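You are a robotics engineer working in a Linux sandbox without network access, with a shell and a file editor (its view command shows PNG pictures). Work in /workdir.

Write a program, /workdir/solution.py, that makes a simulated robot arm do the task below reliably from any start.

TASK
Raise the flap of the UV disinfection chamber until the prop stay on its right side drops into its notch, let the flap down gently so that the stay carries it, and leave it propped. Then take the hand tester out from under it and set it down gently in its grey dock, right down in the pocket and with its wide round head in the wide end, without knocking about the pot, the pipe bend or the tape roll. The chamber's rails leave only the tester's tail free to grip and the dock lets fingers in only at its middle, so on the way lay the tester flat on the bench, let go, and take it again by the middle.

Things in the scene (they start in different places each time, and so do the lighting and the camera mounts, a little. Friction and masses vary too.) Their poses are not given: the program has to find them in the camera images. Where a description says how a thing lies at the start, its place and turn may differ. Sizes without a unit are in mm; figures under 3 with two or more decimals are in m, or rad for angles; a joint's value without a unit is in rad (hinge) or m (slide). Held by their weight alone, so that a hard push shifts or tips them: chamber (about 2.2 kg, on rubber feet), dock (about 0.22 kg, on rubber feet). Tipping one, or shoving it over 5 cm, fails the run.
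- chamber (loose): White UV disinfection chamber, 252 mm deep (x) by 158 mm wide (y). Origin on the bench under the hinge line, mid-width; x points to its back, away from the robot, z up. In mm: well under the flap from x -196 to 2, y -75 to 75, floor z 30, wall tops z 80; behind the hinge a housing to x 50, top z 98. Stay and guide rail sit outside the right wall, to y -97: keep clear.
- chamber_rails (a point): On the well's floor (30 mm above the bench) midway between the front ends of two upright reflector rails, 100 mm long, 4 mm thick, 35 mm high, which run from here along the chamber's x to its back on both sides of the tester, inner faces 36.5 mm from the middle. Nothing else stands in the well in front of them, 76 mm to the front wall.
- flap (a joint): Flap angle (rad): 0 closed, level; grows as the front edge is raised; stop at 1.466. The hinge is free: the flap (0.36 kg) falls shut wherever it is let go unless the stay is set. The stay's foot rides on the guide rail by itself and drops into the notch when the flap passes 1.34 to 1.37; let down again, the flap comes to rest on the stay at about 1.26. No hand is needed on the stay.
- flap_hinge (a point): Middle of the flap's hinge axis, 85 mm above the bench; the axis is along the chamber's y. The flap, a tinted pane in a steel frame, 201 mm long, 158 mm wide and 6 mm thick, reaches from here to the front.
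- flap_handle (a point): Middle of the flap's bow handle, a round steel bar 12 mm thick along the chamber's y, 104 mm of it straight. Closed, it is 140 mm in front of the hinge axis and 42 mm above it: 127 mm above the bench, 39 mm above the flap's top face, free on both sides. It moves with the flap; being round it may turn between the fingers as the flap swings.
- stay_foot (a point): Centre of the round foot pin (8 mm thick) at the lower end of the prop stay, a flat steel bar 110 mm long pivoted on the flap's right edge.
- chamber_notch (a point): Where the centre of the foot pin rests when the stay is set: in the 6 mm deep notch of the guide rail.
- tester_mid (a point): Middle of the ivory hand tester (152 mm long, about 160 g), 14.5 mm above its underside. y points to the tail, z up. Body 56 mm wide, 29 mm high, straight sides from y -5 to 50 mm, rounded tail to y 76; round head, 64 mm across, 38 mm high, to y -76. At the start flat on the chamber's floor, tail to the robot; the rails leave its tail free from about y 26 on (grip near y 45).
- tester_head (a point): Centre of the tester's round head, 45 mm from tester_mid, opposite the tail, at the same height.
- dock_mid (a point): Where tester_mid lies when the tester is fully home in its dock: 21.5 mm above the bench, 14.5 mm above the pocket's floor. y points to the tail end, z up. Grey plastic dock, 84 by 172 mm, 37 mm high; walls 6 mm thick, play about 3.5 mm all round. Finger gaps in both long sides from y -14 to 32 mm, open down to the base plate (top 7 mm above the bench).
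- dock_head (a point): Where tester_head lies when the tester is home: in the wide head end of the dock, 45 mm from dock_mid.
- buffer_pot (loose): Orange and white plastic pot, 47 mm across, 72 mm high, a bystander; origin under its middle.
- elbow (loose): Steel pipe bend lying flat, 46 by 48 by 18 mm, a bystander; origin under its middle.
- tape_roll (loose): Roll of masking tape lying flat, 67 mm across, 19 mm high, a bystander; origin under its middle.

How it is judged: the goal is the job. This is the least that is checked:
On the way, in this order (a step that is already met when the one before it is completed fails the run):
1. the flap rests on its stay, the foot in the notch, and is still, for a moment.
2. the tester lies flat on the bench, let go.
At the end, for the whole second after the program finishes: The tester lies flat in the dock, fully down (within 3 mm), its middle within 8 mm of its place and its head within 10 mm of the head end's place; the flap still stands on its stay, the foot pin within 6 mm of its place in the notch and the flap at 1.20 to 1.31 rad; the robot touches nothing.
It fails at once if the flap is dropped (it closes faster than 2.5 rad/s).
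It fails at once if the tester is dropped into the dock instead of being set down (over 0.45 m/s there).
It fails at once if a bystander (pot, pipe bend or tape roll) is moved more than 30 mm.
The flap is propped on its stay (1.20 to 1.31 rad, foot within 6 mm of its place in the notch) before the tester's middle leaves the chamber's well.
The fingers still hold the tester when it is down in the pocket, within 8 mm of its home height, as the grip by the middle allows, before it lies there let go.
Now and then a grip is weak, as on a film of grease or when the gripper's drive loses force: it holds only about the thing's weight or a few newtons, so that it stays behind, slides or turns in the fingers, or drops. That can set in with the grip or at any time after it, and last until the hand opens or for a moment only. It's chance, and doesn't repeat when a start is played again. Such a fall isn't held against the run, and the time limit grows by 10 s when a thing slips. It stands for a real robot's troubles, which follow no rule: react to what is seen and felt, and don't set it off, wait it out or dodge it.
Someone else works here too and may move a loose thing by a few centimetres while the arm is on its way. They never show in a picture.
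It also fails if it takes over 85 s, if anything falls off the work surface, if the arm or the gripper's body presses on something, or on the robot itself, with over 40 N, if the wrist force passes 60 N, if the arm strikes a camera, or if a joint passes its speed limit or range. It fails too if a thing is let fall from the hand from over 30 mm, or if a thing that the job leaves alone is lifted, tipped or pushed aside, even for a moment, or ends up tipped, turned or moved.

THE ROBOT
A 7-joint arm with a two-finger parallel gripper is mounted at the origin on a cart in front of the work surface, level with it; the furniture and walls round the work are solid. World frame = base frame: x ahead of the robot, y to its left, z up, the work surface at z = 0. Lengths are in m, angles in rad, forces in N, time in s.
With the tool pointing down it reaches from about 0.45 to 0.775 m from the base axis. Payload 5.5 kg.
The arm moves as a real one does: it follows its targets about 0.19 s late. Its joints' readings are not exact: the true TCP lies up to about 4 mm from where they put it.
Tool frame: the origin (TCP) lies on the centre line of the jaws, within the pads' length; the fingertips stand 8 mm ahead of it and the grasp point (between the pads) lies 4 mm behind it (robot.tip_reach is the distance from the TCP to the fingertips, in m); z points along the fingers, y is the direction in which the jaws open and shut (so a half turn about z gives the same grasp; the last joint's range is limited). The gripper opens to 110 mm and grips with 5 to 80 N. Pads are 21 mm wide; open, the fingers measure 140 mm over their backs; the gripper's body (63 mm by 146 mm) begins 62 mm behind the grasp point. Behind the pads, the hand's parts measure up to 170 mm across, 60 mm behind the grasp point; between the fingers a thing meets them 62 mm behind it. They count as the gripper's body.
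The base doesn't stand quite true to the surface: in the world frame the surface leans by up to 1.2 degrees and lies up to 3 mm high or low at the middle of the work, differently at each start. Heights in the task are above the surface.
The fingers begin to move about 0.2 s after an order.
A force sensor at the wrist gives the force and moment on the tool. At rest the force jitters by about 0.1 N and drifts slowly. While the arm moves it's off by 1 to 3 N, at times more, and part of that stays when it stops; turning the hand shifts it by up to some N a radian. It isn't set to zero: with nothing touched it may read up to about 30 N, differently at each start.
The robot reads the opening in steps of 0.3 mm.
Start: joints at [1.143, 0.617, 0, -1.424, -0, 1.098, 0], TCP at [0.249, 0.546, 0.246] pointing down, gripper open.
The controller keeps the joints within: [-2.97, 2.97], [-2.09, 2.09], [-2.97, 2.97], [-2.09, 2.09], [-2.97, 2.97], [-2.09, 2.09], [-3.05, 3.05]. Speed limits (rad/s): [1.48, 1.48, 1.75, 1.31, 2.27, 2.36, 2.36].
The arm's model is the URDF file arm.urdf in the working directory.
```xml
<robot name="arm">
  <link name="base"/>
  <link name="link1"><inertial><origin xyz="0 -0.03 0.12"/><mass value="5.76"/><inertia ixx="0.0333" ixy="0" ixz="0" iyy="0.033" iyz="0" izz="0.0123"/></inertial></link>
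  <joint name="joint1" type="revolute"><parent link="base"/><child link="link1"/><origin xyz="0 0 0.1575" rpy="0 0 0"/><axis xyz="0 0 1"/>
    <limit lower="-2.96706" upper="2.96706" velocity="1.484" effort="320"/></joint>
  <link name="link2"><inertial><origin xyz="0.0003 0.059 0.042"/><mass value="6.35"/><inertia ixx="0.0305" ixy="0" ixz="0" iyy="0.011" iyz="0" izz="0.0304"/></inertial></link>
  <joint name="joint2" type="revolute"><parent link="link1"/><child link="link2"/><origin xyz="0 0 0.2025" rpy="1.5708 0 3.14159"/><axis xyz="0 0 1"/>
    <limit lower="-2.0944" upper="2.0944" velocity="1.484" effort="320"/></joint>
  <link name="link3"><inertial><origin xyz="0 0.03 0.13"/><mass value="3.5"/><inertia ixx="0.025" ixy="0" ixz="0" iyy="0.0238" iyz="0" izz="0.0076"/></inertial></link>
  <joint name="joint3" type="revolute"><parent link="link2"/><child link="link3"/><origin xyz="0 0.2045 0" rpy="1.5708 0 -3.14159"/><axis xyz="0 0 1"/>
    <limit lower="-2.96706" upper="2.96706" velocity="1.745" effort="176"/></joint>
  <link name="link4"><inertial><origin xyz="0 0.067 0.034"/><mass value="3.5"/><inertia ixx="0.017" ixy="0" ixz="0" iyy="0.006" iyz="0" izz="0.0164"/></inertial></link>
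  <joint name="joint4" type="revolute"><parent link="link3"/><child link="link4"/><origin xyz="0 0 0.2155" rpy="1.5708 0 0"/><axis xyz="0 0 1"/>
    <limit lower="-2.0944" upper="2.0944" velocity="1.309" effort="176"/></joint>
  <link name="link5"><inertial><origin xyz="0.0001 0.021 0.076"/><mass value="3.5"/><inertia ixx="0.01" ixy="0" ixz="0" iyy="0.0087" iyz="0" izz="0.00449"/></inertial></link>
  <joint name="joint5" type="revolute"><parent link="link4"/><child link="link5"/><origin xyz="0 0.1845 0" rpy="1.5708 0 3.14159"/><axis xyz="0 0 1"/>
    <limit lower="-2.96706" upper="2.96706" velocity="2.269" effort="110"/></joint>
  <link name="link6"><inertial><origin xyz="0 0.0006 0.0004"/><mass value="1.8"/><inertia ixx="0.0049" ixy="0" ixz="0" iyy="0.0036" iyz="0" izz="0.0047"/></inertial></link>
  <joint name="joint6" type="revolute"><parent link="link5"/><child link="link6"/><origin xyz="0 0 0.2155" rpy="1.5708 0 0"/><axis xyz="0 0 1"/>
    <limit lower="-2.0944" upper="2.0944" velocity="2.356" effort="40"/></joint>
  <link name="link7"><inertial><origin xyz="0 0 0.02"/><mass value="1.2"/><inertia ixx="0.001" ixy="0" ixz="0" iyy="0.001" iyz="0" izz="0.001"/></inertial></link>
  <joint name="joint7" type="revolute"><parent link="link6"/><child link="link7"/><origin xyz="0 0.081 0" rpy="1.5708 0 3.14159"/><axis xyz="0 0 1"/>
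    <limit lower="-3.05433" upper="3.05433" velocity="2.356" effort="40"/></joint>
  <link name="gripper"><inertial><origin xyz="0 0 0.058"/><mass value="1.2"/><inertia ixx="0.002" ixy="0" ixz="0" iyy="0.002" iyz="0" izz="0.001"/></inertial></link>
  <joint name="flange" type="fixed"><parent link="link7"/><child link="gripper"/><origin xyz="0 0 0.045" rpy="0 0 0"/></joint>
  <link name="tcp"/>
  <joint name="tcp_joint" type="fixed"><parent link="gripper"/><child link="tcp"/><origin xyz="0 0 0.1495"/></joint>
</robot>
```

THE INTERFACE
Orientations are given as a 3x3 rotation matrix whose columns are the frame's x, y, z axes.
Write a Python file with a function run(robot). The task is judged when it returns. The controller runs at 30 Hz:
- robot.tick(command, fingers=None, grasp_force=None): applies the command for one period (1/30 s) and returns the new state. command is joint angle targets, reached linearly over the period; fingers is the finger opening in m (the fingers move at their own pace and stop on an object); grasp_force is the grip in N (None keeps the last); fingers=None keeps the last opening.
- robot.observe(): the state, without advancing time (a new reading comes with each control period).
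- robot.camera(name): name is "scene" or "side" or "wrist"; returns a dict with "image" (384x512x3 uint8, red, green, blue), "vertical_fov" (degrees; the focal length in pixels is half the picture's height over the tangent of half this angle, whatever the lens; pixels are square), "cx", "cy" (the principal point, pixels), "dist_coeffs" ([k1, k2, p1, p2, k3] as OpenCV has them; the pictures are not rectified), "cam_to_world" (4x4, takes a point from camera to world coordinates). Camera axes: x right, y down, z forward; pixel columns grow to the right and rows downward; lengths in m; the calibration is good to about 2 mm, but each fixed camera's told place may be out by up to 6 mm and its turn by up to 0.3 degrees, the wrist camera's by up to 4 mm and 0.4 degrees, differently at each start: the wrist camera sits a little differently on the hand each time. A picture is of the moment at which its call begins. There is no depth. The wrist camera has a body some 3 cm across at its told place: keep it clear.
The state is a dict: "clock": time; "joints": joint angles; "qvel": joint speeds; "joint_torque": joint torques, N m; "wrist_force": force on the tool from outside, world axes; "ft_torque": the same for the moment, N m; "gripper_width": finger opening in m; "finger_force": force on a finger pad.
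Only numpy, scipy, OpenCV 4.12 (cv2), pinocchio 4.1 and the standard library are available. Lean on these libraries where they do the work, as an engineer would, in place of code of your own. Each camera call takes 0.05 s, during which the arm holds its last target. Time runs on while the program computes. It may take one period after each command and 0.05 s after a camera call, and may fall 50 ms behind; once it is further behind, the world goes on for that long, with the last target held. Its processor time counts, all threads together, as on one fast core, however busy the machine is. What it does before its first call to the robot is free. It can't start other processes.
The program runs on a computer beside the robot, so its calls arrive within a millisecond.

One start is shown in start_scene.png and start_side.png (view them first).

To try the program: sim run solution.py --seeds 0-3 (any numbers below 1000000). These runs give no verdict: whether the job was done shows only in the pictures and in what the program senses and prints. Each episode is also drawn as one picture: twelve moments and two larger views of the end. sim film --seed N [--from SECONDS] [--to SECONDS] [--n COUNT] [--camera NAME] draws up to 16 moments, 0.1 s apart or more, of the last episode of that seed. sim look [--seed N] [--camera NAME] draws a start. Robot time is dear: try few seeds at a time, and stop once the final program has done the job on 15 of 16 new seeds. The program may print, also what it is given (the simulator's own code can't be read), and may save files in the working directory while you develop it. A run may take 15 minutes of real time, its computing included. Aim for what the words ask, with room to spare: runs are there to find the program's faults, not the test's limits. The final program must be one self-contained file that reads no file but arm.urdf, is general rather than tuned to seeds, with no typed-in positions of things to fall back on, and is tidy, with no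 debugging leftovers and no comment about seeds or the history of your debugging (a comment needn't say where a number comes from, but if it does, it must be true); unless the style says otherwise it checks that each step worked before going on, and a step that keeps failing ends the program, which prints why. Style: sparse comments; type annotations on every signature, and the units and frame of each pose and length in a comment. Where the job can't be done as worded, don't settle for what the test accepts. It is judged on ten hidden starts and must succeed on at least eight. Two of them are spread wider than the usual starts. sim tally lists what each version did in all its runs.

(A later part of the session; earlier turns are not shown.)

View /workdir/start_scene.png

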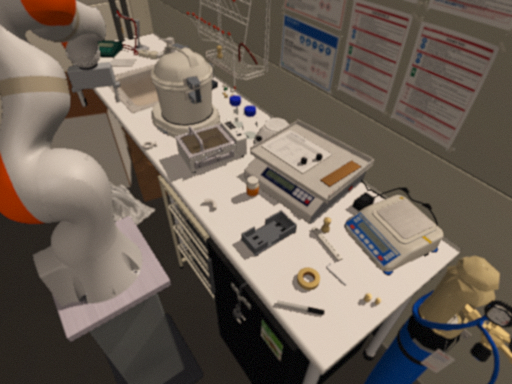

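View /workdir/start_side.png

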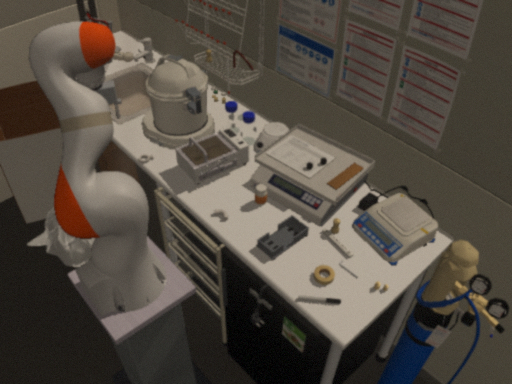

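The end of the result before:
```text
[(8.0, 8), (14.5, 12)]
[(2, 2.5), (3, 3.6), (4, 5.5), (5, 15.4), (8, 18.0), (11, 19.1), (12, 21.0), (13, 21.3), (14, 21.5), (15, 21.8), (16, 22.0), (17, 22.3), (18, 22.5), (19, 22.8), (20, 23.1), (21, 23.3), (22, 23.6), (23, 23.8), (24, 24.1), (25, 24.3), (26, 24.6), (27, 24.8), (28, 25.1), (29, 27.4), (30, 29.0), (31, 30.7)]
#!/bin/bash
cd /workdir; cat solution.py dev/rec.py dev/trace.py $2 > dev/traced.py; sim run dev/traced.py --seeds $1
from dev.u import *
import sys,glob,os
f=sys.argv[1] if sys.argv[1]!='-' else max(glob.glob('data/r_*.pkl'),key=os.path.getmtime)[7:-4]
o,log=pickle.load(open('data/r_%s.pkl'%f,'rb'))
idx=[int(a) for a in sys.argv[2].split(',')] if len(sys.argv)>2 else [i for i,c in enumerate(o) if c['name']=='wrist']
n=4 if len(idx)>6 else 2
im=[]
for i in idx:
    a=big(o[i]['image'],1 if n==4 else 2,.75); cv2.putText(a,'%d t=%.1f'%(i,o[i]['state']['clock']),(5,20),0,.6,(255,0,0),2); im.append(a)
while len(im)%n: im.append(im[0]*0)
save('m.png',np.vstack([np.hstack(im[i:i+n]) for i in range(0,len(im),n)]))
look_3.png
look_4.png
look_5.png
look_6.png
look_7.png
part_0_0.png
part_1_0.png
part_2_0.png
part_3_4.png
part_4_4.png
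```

```bash
cd /workdir && cat -n solution.py | sed -n '720,745p;995,1200p'
```

```bash
cd /workdir && python3 -m dev.sheet 88992 26,27,28,29,30,31 && ls -la m.png; sim tally
```

```text
   720	            unloaded = self.swing(1.29)
   721	            while self.angle > 1.19:
   722	                if self.step(self.angle - 0.04 * PERIOD, 25.0) > unloaded + 2.5:
   723	                    self.arm.halt()
   724	                    return
   725	            self.arm.fingers(0, 15, wait=False)
   726	        raise Failure("the stay did not catch")
   727	
   728	
   729	class Job:
   730	    def __init__(self, robot: Any) -> None:
   731	        self.robot = robot
   732	        self.arm = Arm(robot)
   733	        self.surveys = [self.fixed_pictures()]
   734	        self.chamber = spot_chamber(self.surveys[0])
   735	        self.bench = np.eye(4)  # its xy plane is the bench top
   736	        self.map: BenchMap | None = None
   737	        self.dock = np.eye(4)
   738	        self.dock_measured = False
   739	        self.mount = np.eye(4)  # true wrist camera in the told one's frame
   740	        self.grip = np.eye(4)  # TCP in the frame of the held tester, were it level
   741	        self.droop = 0.0  # rad by which its head hangs below level, turned about the pads
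   742	        self.button = np.zeros(2)  # pixel of the held tester's button
   743	        self.seated = False  # the fingers last let it go at home in the dock
   744	
   745	    def fixed_pictures(self) -> list[Picture]:
   995	    # ------------------------------------------------------------ moving the tester
   996	
   997	    def way_out(self, tester: Array) -> list[Array]:
   998	        """Tester poses up to carrying height; from the well, on past the flap and round the stay."""
   999	        start = self.flat(tester, self.height(tester) + 0.01)
  1000	        if not self.in_well(tester):
  1001	            return [start, self.flat(tester, max(CARRY_HEIGHT, self.height(start)))]
  1002	        local = inv(self.chamber) @ start
  1003	        x, y, z = local[:3, 3]
  1004	        lifts = [shift(min(x, -0.111), y, max(z, height)) @ turn(z=heading(local)) for height in (0.066, CARRY_HEIGHT)]
  1005	        swing = [shift(-0.146, y, CARRY_HEIGHT), shift(-0.165, -0.11, CARRY_HEIGHT) @ turn(z=-1.2) @ shift(-TAIL)]
  1006	        return [start] + [self.chamber @ pose for pose in lifts + swing]
  1007	
  1008	    def choose_spot(self, start: Array, grip: Array, pull: float) -> Array:
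  1009	        """Free tester pose on the bench that a grip can reach from the tester pose `start`."""
  1010	        arm, head = self.arm, TESTER_OUTLINES[0] + self.sag(self.droop) * [1, 1, 0]
  1011	        grip = raised(grip, max(0.0, GRIP_HEIGHT - (grip @ GRASP_POINT)[2, 3]))
  1012	        for spot in self.map.spots(self.chamber, self.dock, grip, start, pull):
  1013	            above = raised(spot, CARRY_HEIGHT) @ grip
  1014	            if self.room(spot @ grip) > 0.002 and arm.reaches(start @ grip, above, raised(spot, -0.008) @ grip):
  1015	                hands = [arm.fk(joints) for joints in arm.knots(arm.ik(start @ grip), [above], 0.04)]
  1016	                heads = np.vstack([apply(inv(self.chamber) @ hand @ inv(grip), head) for hand in hands])
  1017	                if clearance(heads, FLAP_BOXES) > min(0.008, clearance(heads[:len(head)], FLAP_BOXES) - 0.002):
  1018	                    return spot
  1019	        raise Failure("there is no free place on the bench")
  1020	
  1021	    def runway(self, droop: float) -> Array:
  1022	        """Shift (tester frame) of the hand from where it will be once a drooping tester has rolled flat."""
  1023	        return shift(*-self.sag(droop) + [TESTER_END[2] * droop, 0, 0])
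  1024	
  1025	    def level_out(self, spot: Array) -> None:
  1026	        """Stand the drooping tester's low end on the bench and draw the hand away and down until it is level."""
  1027	        arm = self.arm
  1028	        standing = spot @ shift(0.01 * self.droop) @ self.runway(self.droop) @ self.grip  # the end drags a little
  1029	        arm.move(raised(standing, 0.008), speed=0.1, limit=10)
  1030	        arm.touch(raised(standing, -0.012 * min(1.0, abs(self.droop))), speed=0.012, push=2.0)
  1031	        arm.fingers(0, SOFT_GRIP)
  1032	        for _ in range(5):
  1033	            start = self.held() @ inv(self.runway(self.droop))
  1034	            goal = self.droop - np.clip(self.droop, -0.55, 0.55)
  1035	            arc = [start @ self.runway(droop) @ self.grip for droop in np.linspace(self.droop, goal, 5)]
  1036	            arm.touch(*(raised(pose, max(0.0, 0.018 - self.height(pose))) for pose in arc[1:]), speed=0.07, push=8)
  1037	            self.track_droop()
  1038	            if abs(self.droop) < 0.15:
  1039	                return
  1040	        raise Failure("the tester does not turn level")
  1041	
  1042	    def lay_down(self, spot: Array) -> None:
  1043	        """Lay the tester flat at about a pose on the bench and let it go."""
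  1044	        arm = self.arm
  1045	        if abs(self.droop) < LEVEL:
  1046	            arm.move(raised(spot, 0.007) @ self.grip, speed=0.1, limit=10, watch=self.check_hold)
  1047	            arm.fingers(0, LIGHT_GRIP, wait=False)
  1048	        else:
  1049	            self.level_out(spot)
  1050	        if not arm.touch(raised(arm.pose, -0.008 - self.height(self.held()))):
  1051	            raise Failure("the tester did not reach the bench")
  1052	        if self.height(self.held()) > 0.012:
  1053	            raise Failure("the tester came down on something")
  1054	        if abs(self.droop) < 0.01:
  1055	            self.bench = raised(self.bench, self.height(self.held()))
  1056	        self.let_go()
  1057	
  1058	    def to_bench(self, tester: Array, grip: Array, opening: float) -> Array:
  1059	        """Move the tester to a free place on the bench; returns its pose there."""
  1060	        self.map = BenchMap(self.bench, *self.surveys, self.fixed_pictures())
  1061	        way = self.way_out(tester)
  1062	        level_grip = inv(self.flat(tester, self.height(tester))) @ tester @ grip
  1063	        spot = self.choose_spot(way[-1], level_grip, 0.06)
  1064	        self.take(tester, grip, opening)
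  1065	        self.carry(*way[:3], speed=0.08, settle=0.1)
  1066	        self.carry(*way[3:], raised(spot, CARRY_HEIGHT), speed=0.22, settle=0)
  1067	        self.lay_down(spot)
  1068	        return spot
  1069	
  1070	    def to_dock(self, tester: Array, grip: Array, opening: float) -> None:
  1071	        arm = self.arm
  1072	        self.take(tester, grip, opening)
  1073	        if abs(self.droop) > LEVEL:
  1074	            raise Failure("the tester is not level in the fingers")
  1075	        self.carry(*self.way_out(tester), speed=0.15, settle=0)
  1076	        for _ in range(3):
  1077	            hover = self.flat(self.dock, CARRY_HEIGHT) @ self.grip
  1078	            views = [hover @ shift(x, 0.085) for x in (0.05, 0.025, 0.0)]  # the dock shows beside the tester
  1079	            view = next((pose for pose in views if arm.reaches(arm.pose, pose)), views[-1])
  1080	            self.carry(view @ inv(self.grip), speed=0.25, settle=0.45)
  1081	            dock = find_dock(self.look(), self.dock)
  1082	            if dock is None:
  1083	                self.dock = spot_dock(self.fixed_pictures(), self.bench)
  1084	                continue
  1085	            self.dock, self.dock_measured = dock, True
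  1086	            self.carry(dock @ shift(z=CARRY_HEIGHT), dock @ shift(z=DOCK_RIM + 0.007), speed=0.15)
  1087	            arm.fingers(0, LIGHT_GRIP, wait=False)
  1088	            touched = (arm.touch(dock @ shift(z=DOCK_RIM - 0.008) @ self.grip, speed=0.012)
  1089	                       or arm.touch(dock @ shift(z=DOCK_FLOOR + 0.006) @ self.grip, speed=0.02)
  1090	                       or arm.touch(dock @ shift(z=DOCK_FLOOR - 0.005) @ self.grip))
  1091	            if touched and self.is_home(self.held()):
  1092	                self.check_hold()
  1093	                self.seated = True
  1094	                self.let_go()
  1095	                return
  1096	            print("dock: the tester did not go down into the pocket")
  1097	            arm.fingers(0, FIRM_GRIP, wait=False)
  1098	            self.carry(self.flat(self.held(), CARRY_HEIGHT), speed=0.1)
  1099	        raise Failure("the tester could not be seated")
  1100	
  1101	    def put_down(self, origin: Array, pick: Array) -> Array:
  1102	        """Get the tester out of the hand safely after a mishap; returns about where it then lies.
  1103	
  1104	        `origin` is the pose it was taken from and `pick` the TCP pose it was taken with.
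  1105	        """
  1106	        arm = self.arm
  1107	        self.track_droop()
  1108	        tester = self.held()
  1109	        if abs(self.droop) < LEVEL and abs((inv(self.floor(tester)) @ tester)[2, 3]) < 0.004:
  1110	            self.seated = self.is_home(tester)
  1111	            self.let_go()
  1112	            return tester
  1113	        if abs(self.droop) < 0.7 and norm((inv(origin) @ (arm.pose - pick))[:2, 3] / [0.06, 0.015]) < 1:
  1114	            arm.fingers(0, SOFT_GRIP, wait=False)
  1115	            back = [pose @ inv(origin) @ pick for pose in self.way_out(origin)[2::-1]]
  1116	            back = [pose for pose in back if pose[2, 3] < arm.pose[2, 3] + 0.005]
  1117	            arm.touch(*back, raised(pick, 0.004), speed=0.05, push=10)
  1118	            arm.touch(raised(pick, -0.002))
  1119	            self.let_go()
  1120	            return origin
  1121	        for _ in range(2):  # lifted, a loosely held tester may swing down further
  1122	            self.carry(self.flat(self.held(), CARRY_HEIGHT), speed=0.12, watched=False)
  1123	            self.track_droop()
  1124	        spot = self.choose_spot(self.held(), self.grip, 0.15)
  1125	        self.carry(self.flat(spot @ self.runway(self.droop), CARRY_HEIGHT), speed=0.15, watched=False)
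  1126	        self.track_droop()
  1127	        self.lay_down(spot)
  1128	        return spot
  1129	
  1130	    def recover(self, origin: Array, pick: Array) -> Array:
  1131	        """Empty the hand after a failed step; returns a guess at the tester's pose."""
  1132	        arm = self.arm
  1133	        for _ in range(2):
  1134	            arm.wait(0.3)
  1135	            if self.holding():
  1136	                try:
  1137	                    return self.put_down(origin, pick)
  1138	                except Failure as trouble:
  1139	                    print(f"tester: {trouble}")
  1140	        guess = self.flat(arm.pose @ inv(pick) @ origin)
  1141	        if self.holding():
  1142	            arm.fingers(0, SOFT_GRIP)
  1143	            arm.touch(raised(arm.pose, 0.018 - (inv(self.floor(arm.pose)) @ arm.pose)[2, 3]), speed=0.03, push=6)
  1144	            self.let_go()
  1145	        else:
  1146	            arm.move(arm.pose @ shift(z=-max(0.01, 0.12 - self.height(arm.pose))), speed=0.12, settle=0)
  1147	            arm.fingers(OPENING, wait=False)
  1148	        return guess
  1149	
  1150	    def move_tester(self) -> None:
  1151	        self.dock = spot_dock(self.surveys[0], self.bench)
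  1152	        guess = self.chamber @ shift(-0.1, 0, WELL_FLOOR)
  1153	        view = self.viewpoint(guess)
  1154	        self.arm.fingers(OPENING, wait=False)
  1155	        self.arm.move(*(shift(*self.chamber[:3, :3] @ [-0.015, -0.018, z]) @ view for z in (0.175, 0.07)), view,
  1156	                      settle=0)
  1157	        rested, mishaps = False, 0
  1158	        for _ in range(8):
  1159	            tester, flat = self.locate_tester(guess)
  1160	            if self.seated and flat and self.is_home(tester):
  1161	                return
  1162	            self.seated = False
  1163	            rested = rested or (flat and self.floor(tester) is self.bench)
  1164	            grip, opening, for_dock = self.choose_grip(tester, rested and flat and not self.in_well(tester))
  1165	            try:
  1166	                if for_dock:
  1167	                    self.to_dock(tester, grip, opening)
  1168	                    guess = self.dock
  1169	                else:
  1170	                    guess = self.to_bench(tester, grip, opening)
  1171	            except Failure as trouble:
  1172	                print(f"tester: {trouble}")
  1173	                guess = self.recover(tester, tester @ grip)
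  1174	                mishaps += 1
  1175	                if mishaps > 3:
  1176	                    break
  1177	        raise Failure("the tester could not be brought into the dock")
  1178	
  1179	
  1180	def run(robot: Any) -> None:
  1181	    try:
  1182	        job = Job(robot)
  1183	        job.prop_flap()
  1184	        job.move_tester()
  1185	    except Failure as trouble:
  1186	        print(f"Gave up: {trouble}")
  1187	    else:
  1188	        print("The flap is propped and the tester is in its dock.")
```

```text
-rw-r--r-- 1 agent agent 4562193 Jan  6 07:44 m.png
versions 1-8: 30 runs
version 9, dev/traced.py: 2 runs, on seeds 1-2; peak wrist force 51 N, highest fall 0 mm, largest shift of a thing to be left alone 0 mm
version 10, dev/traced.py: 3 runs, on seeds 1-3; peak wrist force 14 N, highest fall 0 mm, largest shift of a thing to be left alone 0 mm
version 11, dev/traced.py: 1 runs, on seeds 4; peak wrist force 2 N, highest fall 0 mm, largest shift of a thing to be left alone 0 mm
version 12, dev/traced.py: 1 runs, on seeds 4; peak wrist force 49 N, highest fall 0 mm, largest shift of a thing to be left alone 15 mm
version 13, dev/traced.py: 1 runs, on seeds 4; peak wrist force 11 N, highest fall 732 mm, largest shift of a thing to be left alone 0 mm
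version 14, dev/traced.py: 1 runs, on seeds 4; peak wrist force 11 N, highest fall 0 mm, largest shift of a thing to be left alone 0 mm
version 15, dev/traced.py: 1 runs, on seeds 4; peak wrist force 11 N, highest fall 712 mm, largest shift of a thing to be left alone 0 mm
version 16, dev/traced.py: 1 runs, on seeds 4; peak wrist force 59 N, highest fall 0 mm, largest shift of a thing to be left alone 2 mm
version 17, dev/traced.py: 4 runs, on seeds 5-8; peak wrist force 17 N, highest fall 0 mm, largest shift of a thing to be left alone 0 mm
version 18, dev/traced.py: 1 runs, on seeds 9; peak wrist force 17 N, highest fall 0 mm, largest shift of a thing to be left alone 0 mm
version 19, dev/traced.py: 1 runs, on seeds 10; peak wrist force 11 N, highest fall 0 mm, largest shift of a thing to be left alone 0 mm
version 20, dev/traced.py: 1 runs, on seeds 11; peak wrist force 10 N, highest fall 23 mm, largest shift of a thing to be left alone 0 mm
The program as it stands hasn't run.
```

View /workdir/m.png

View /workdir/pics/film_48_11.png

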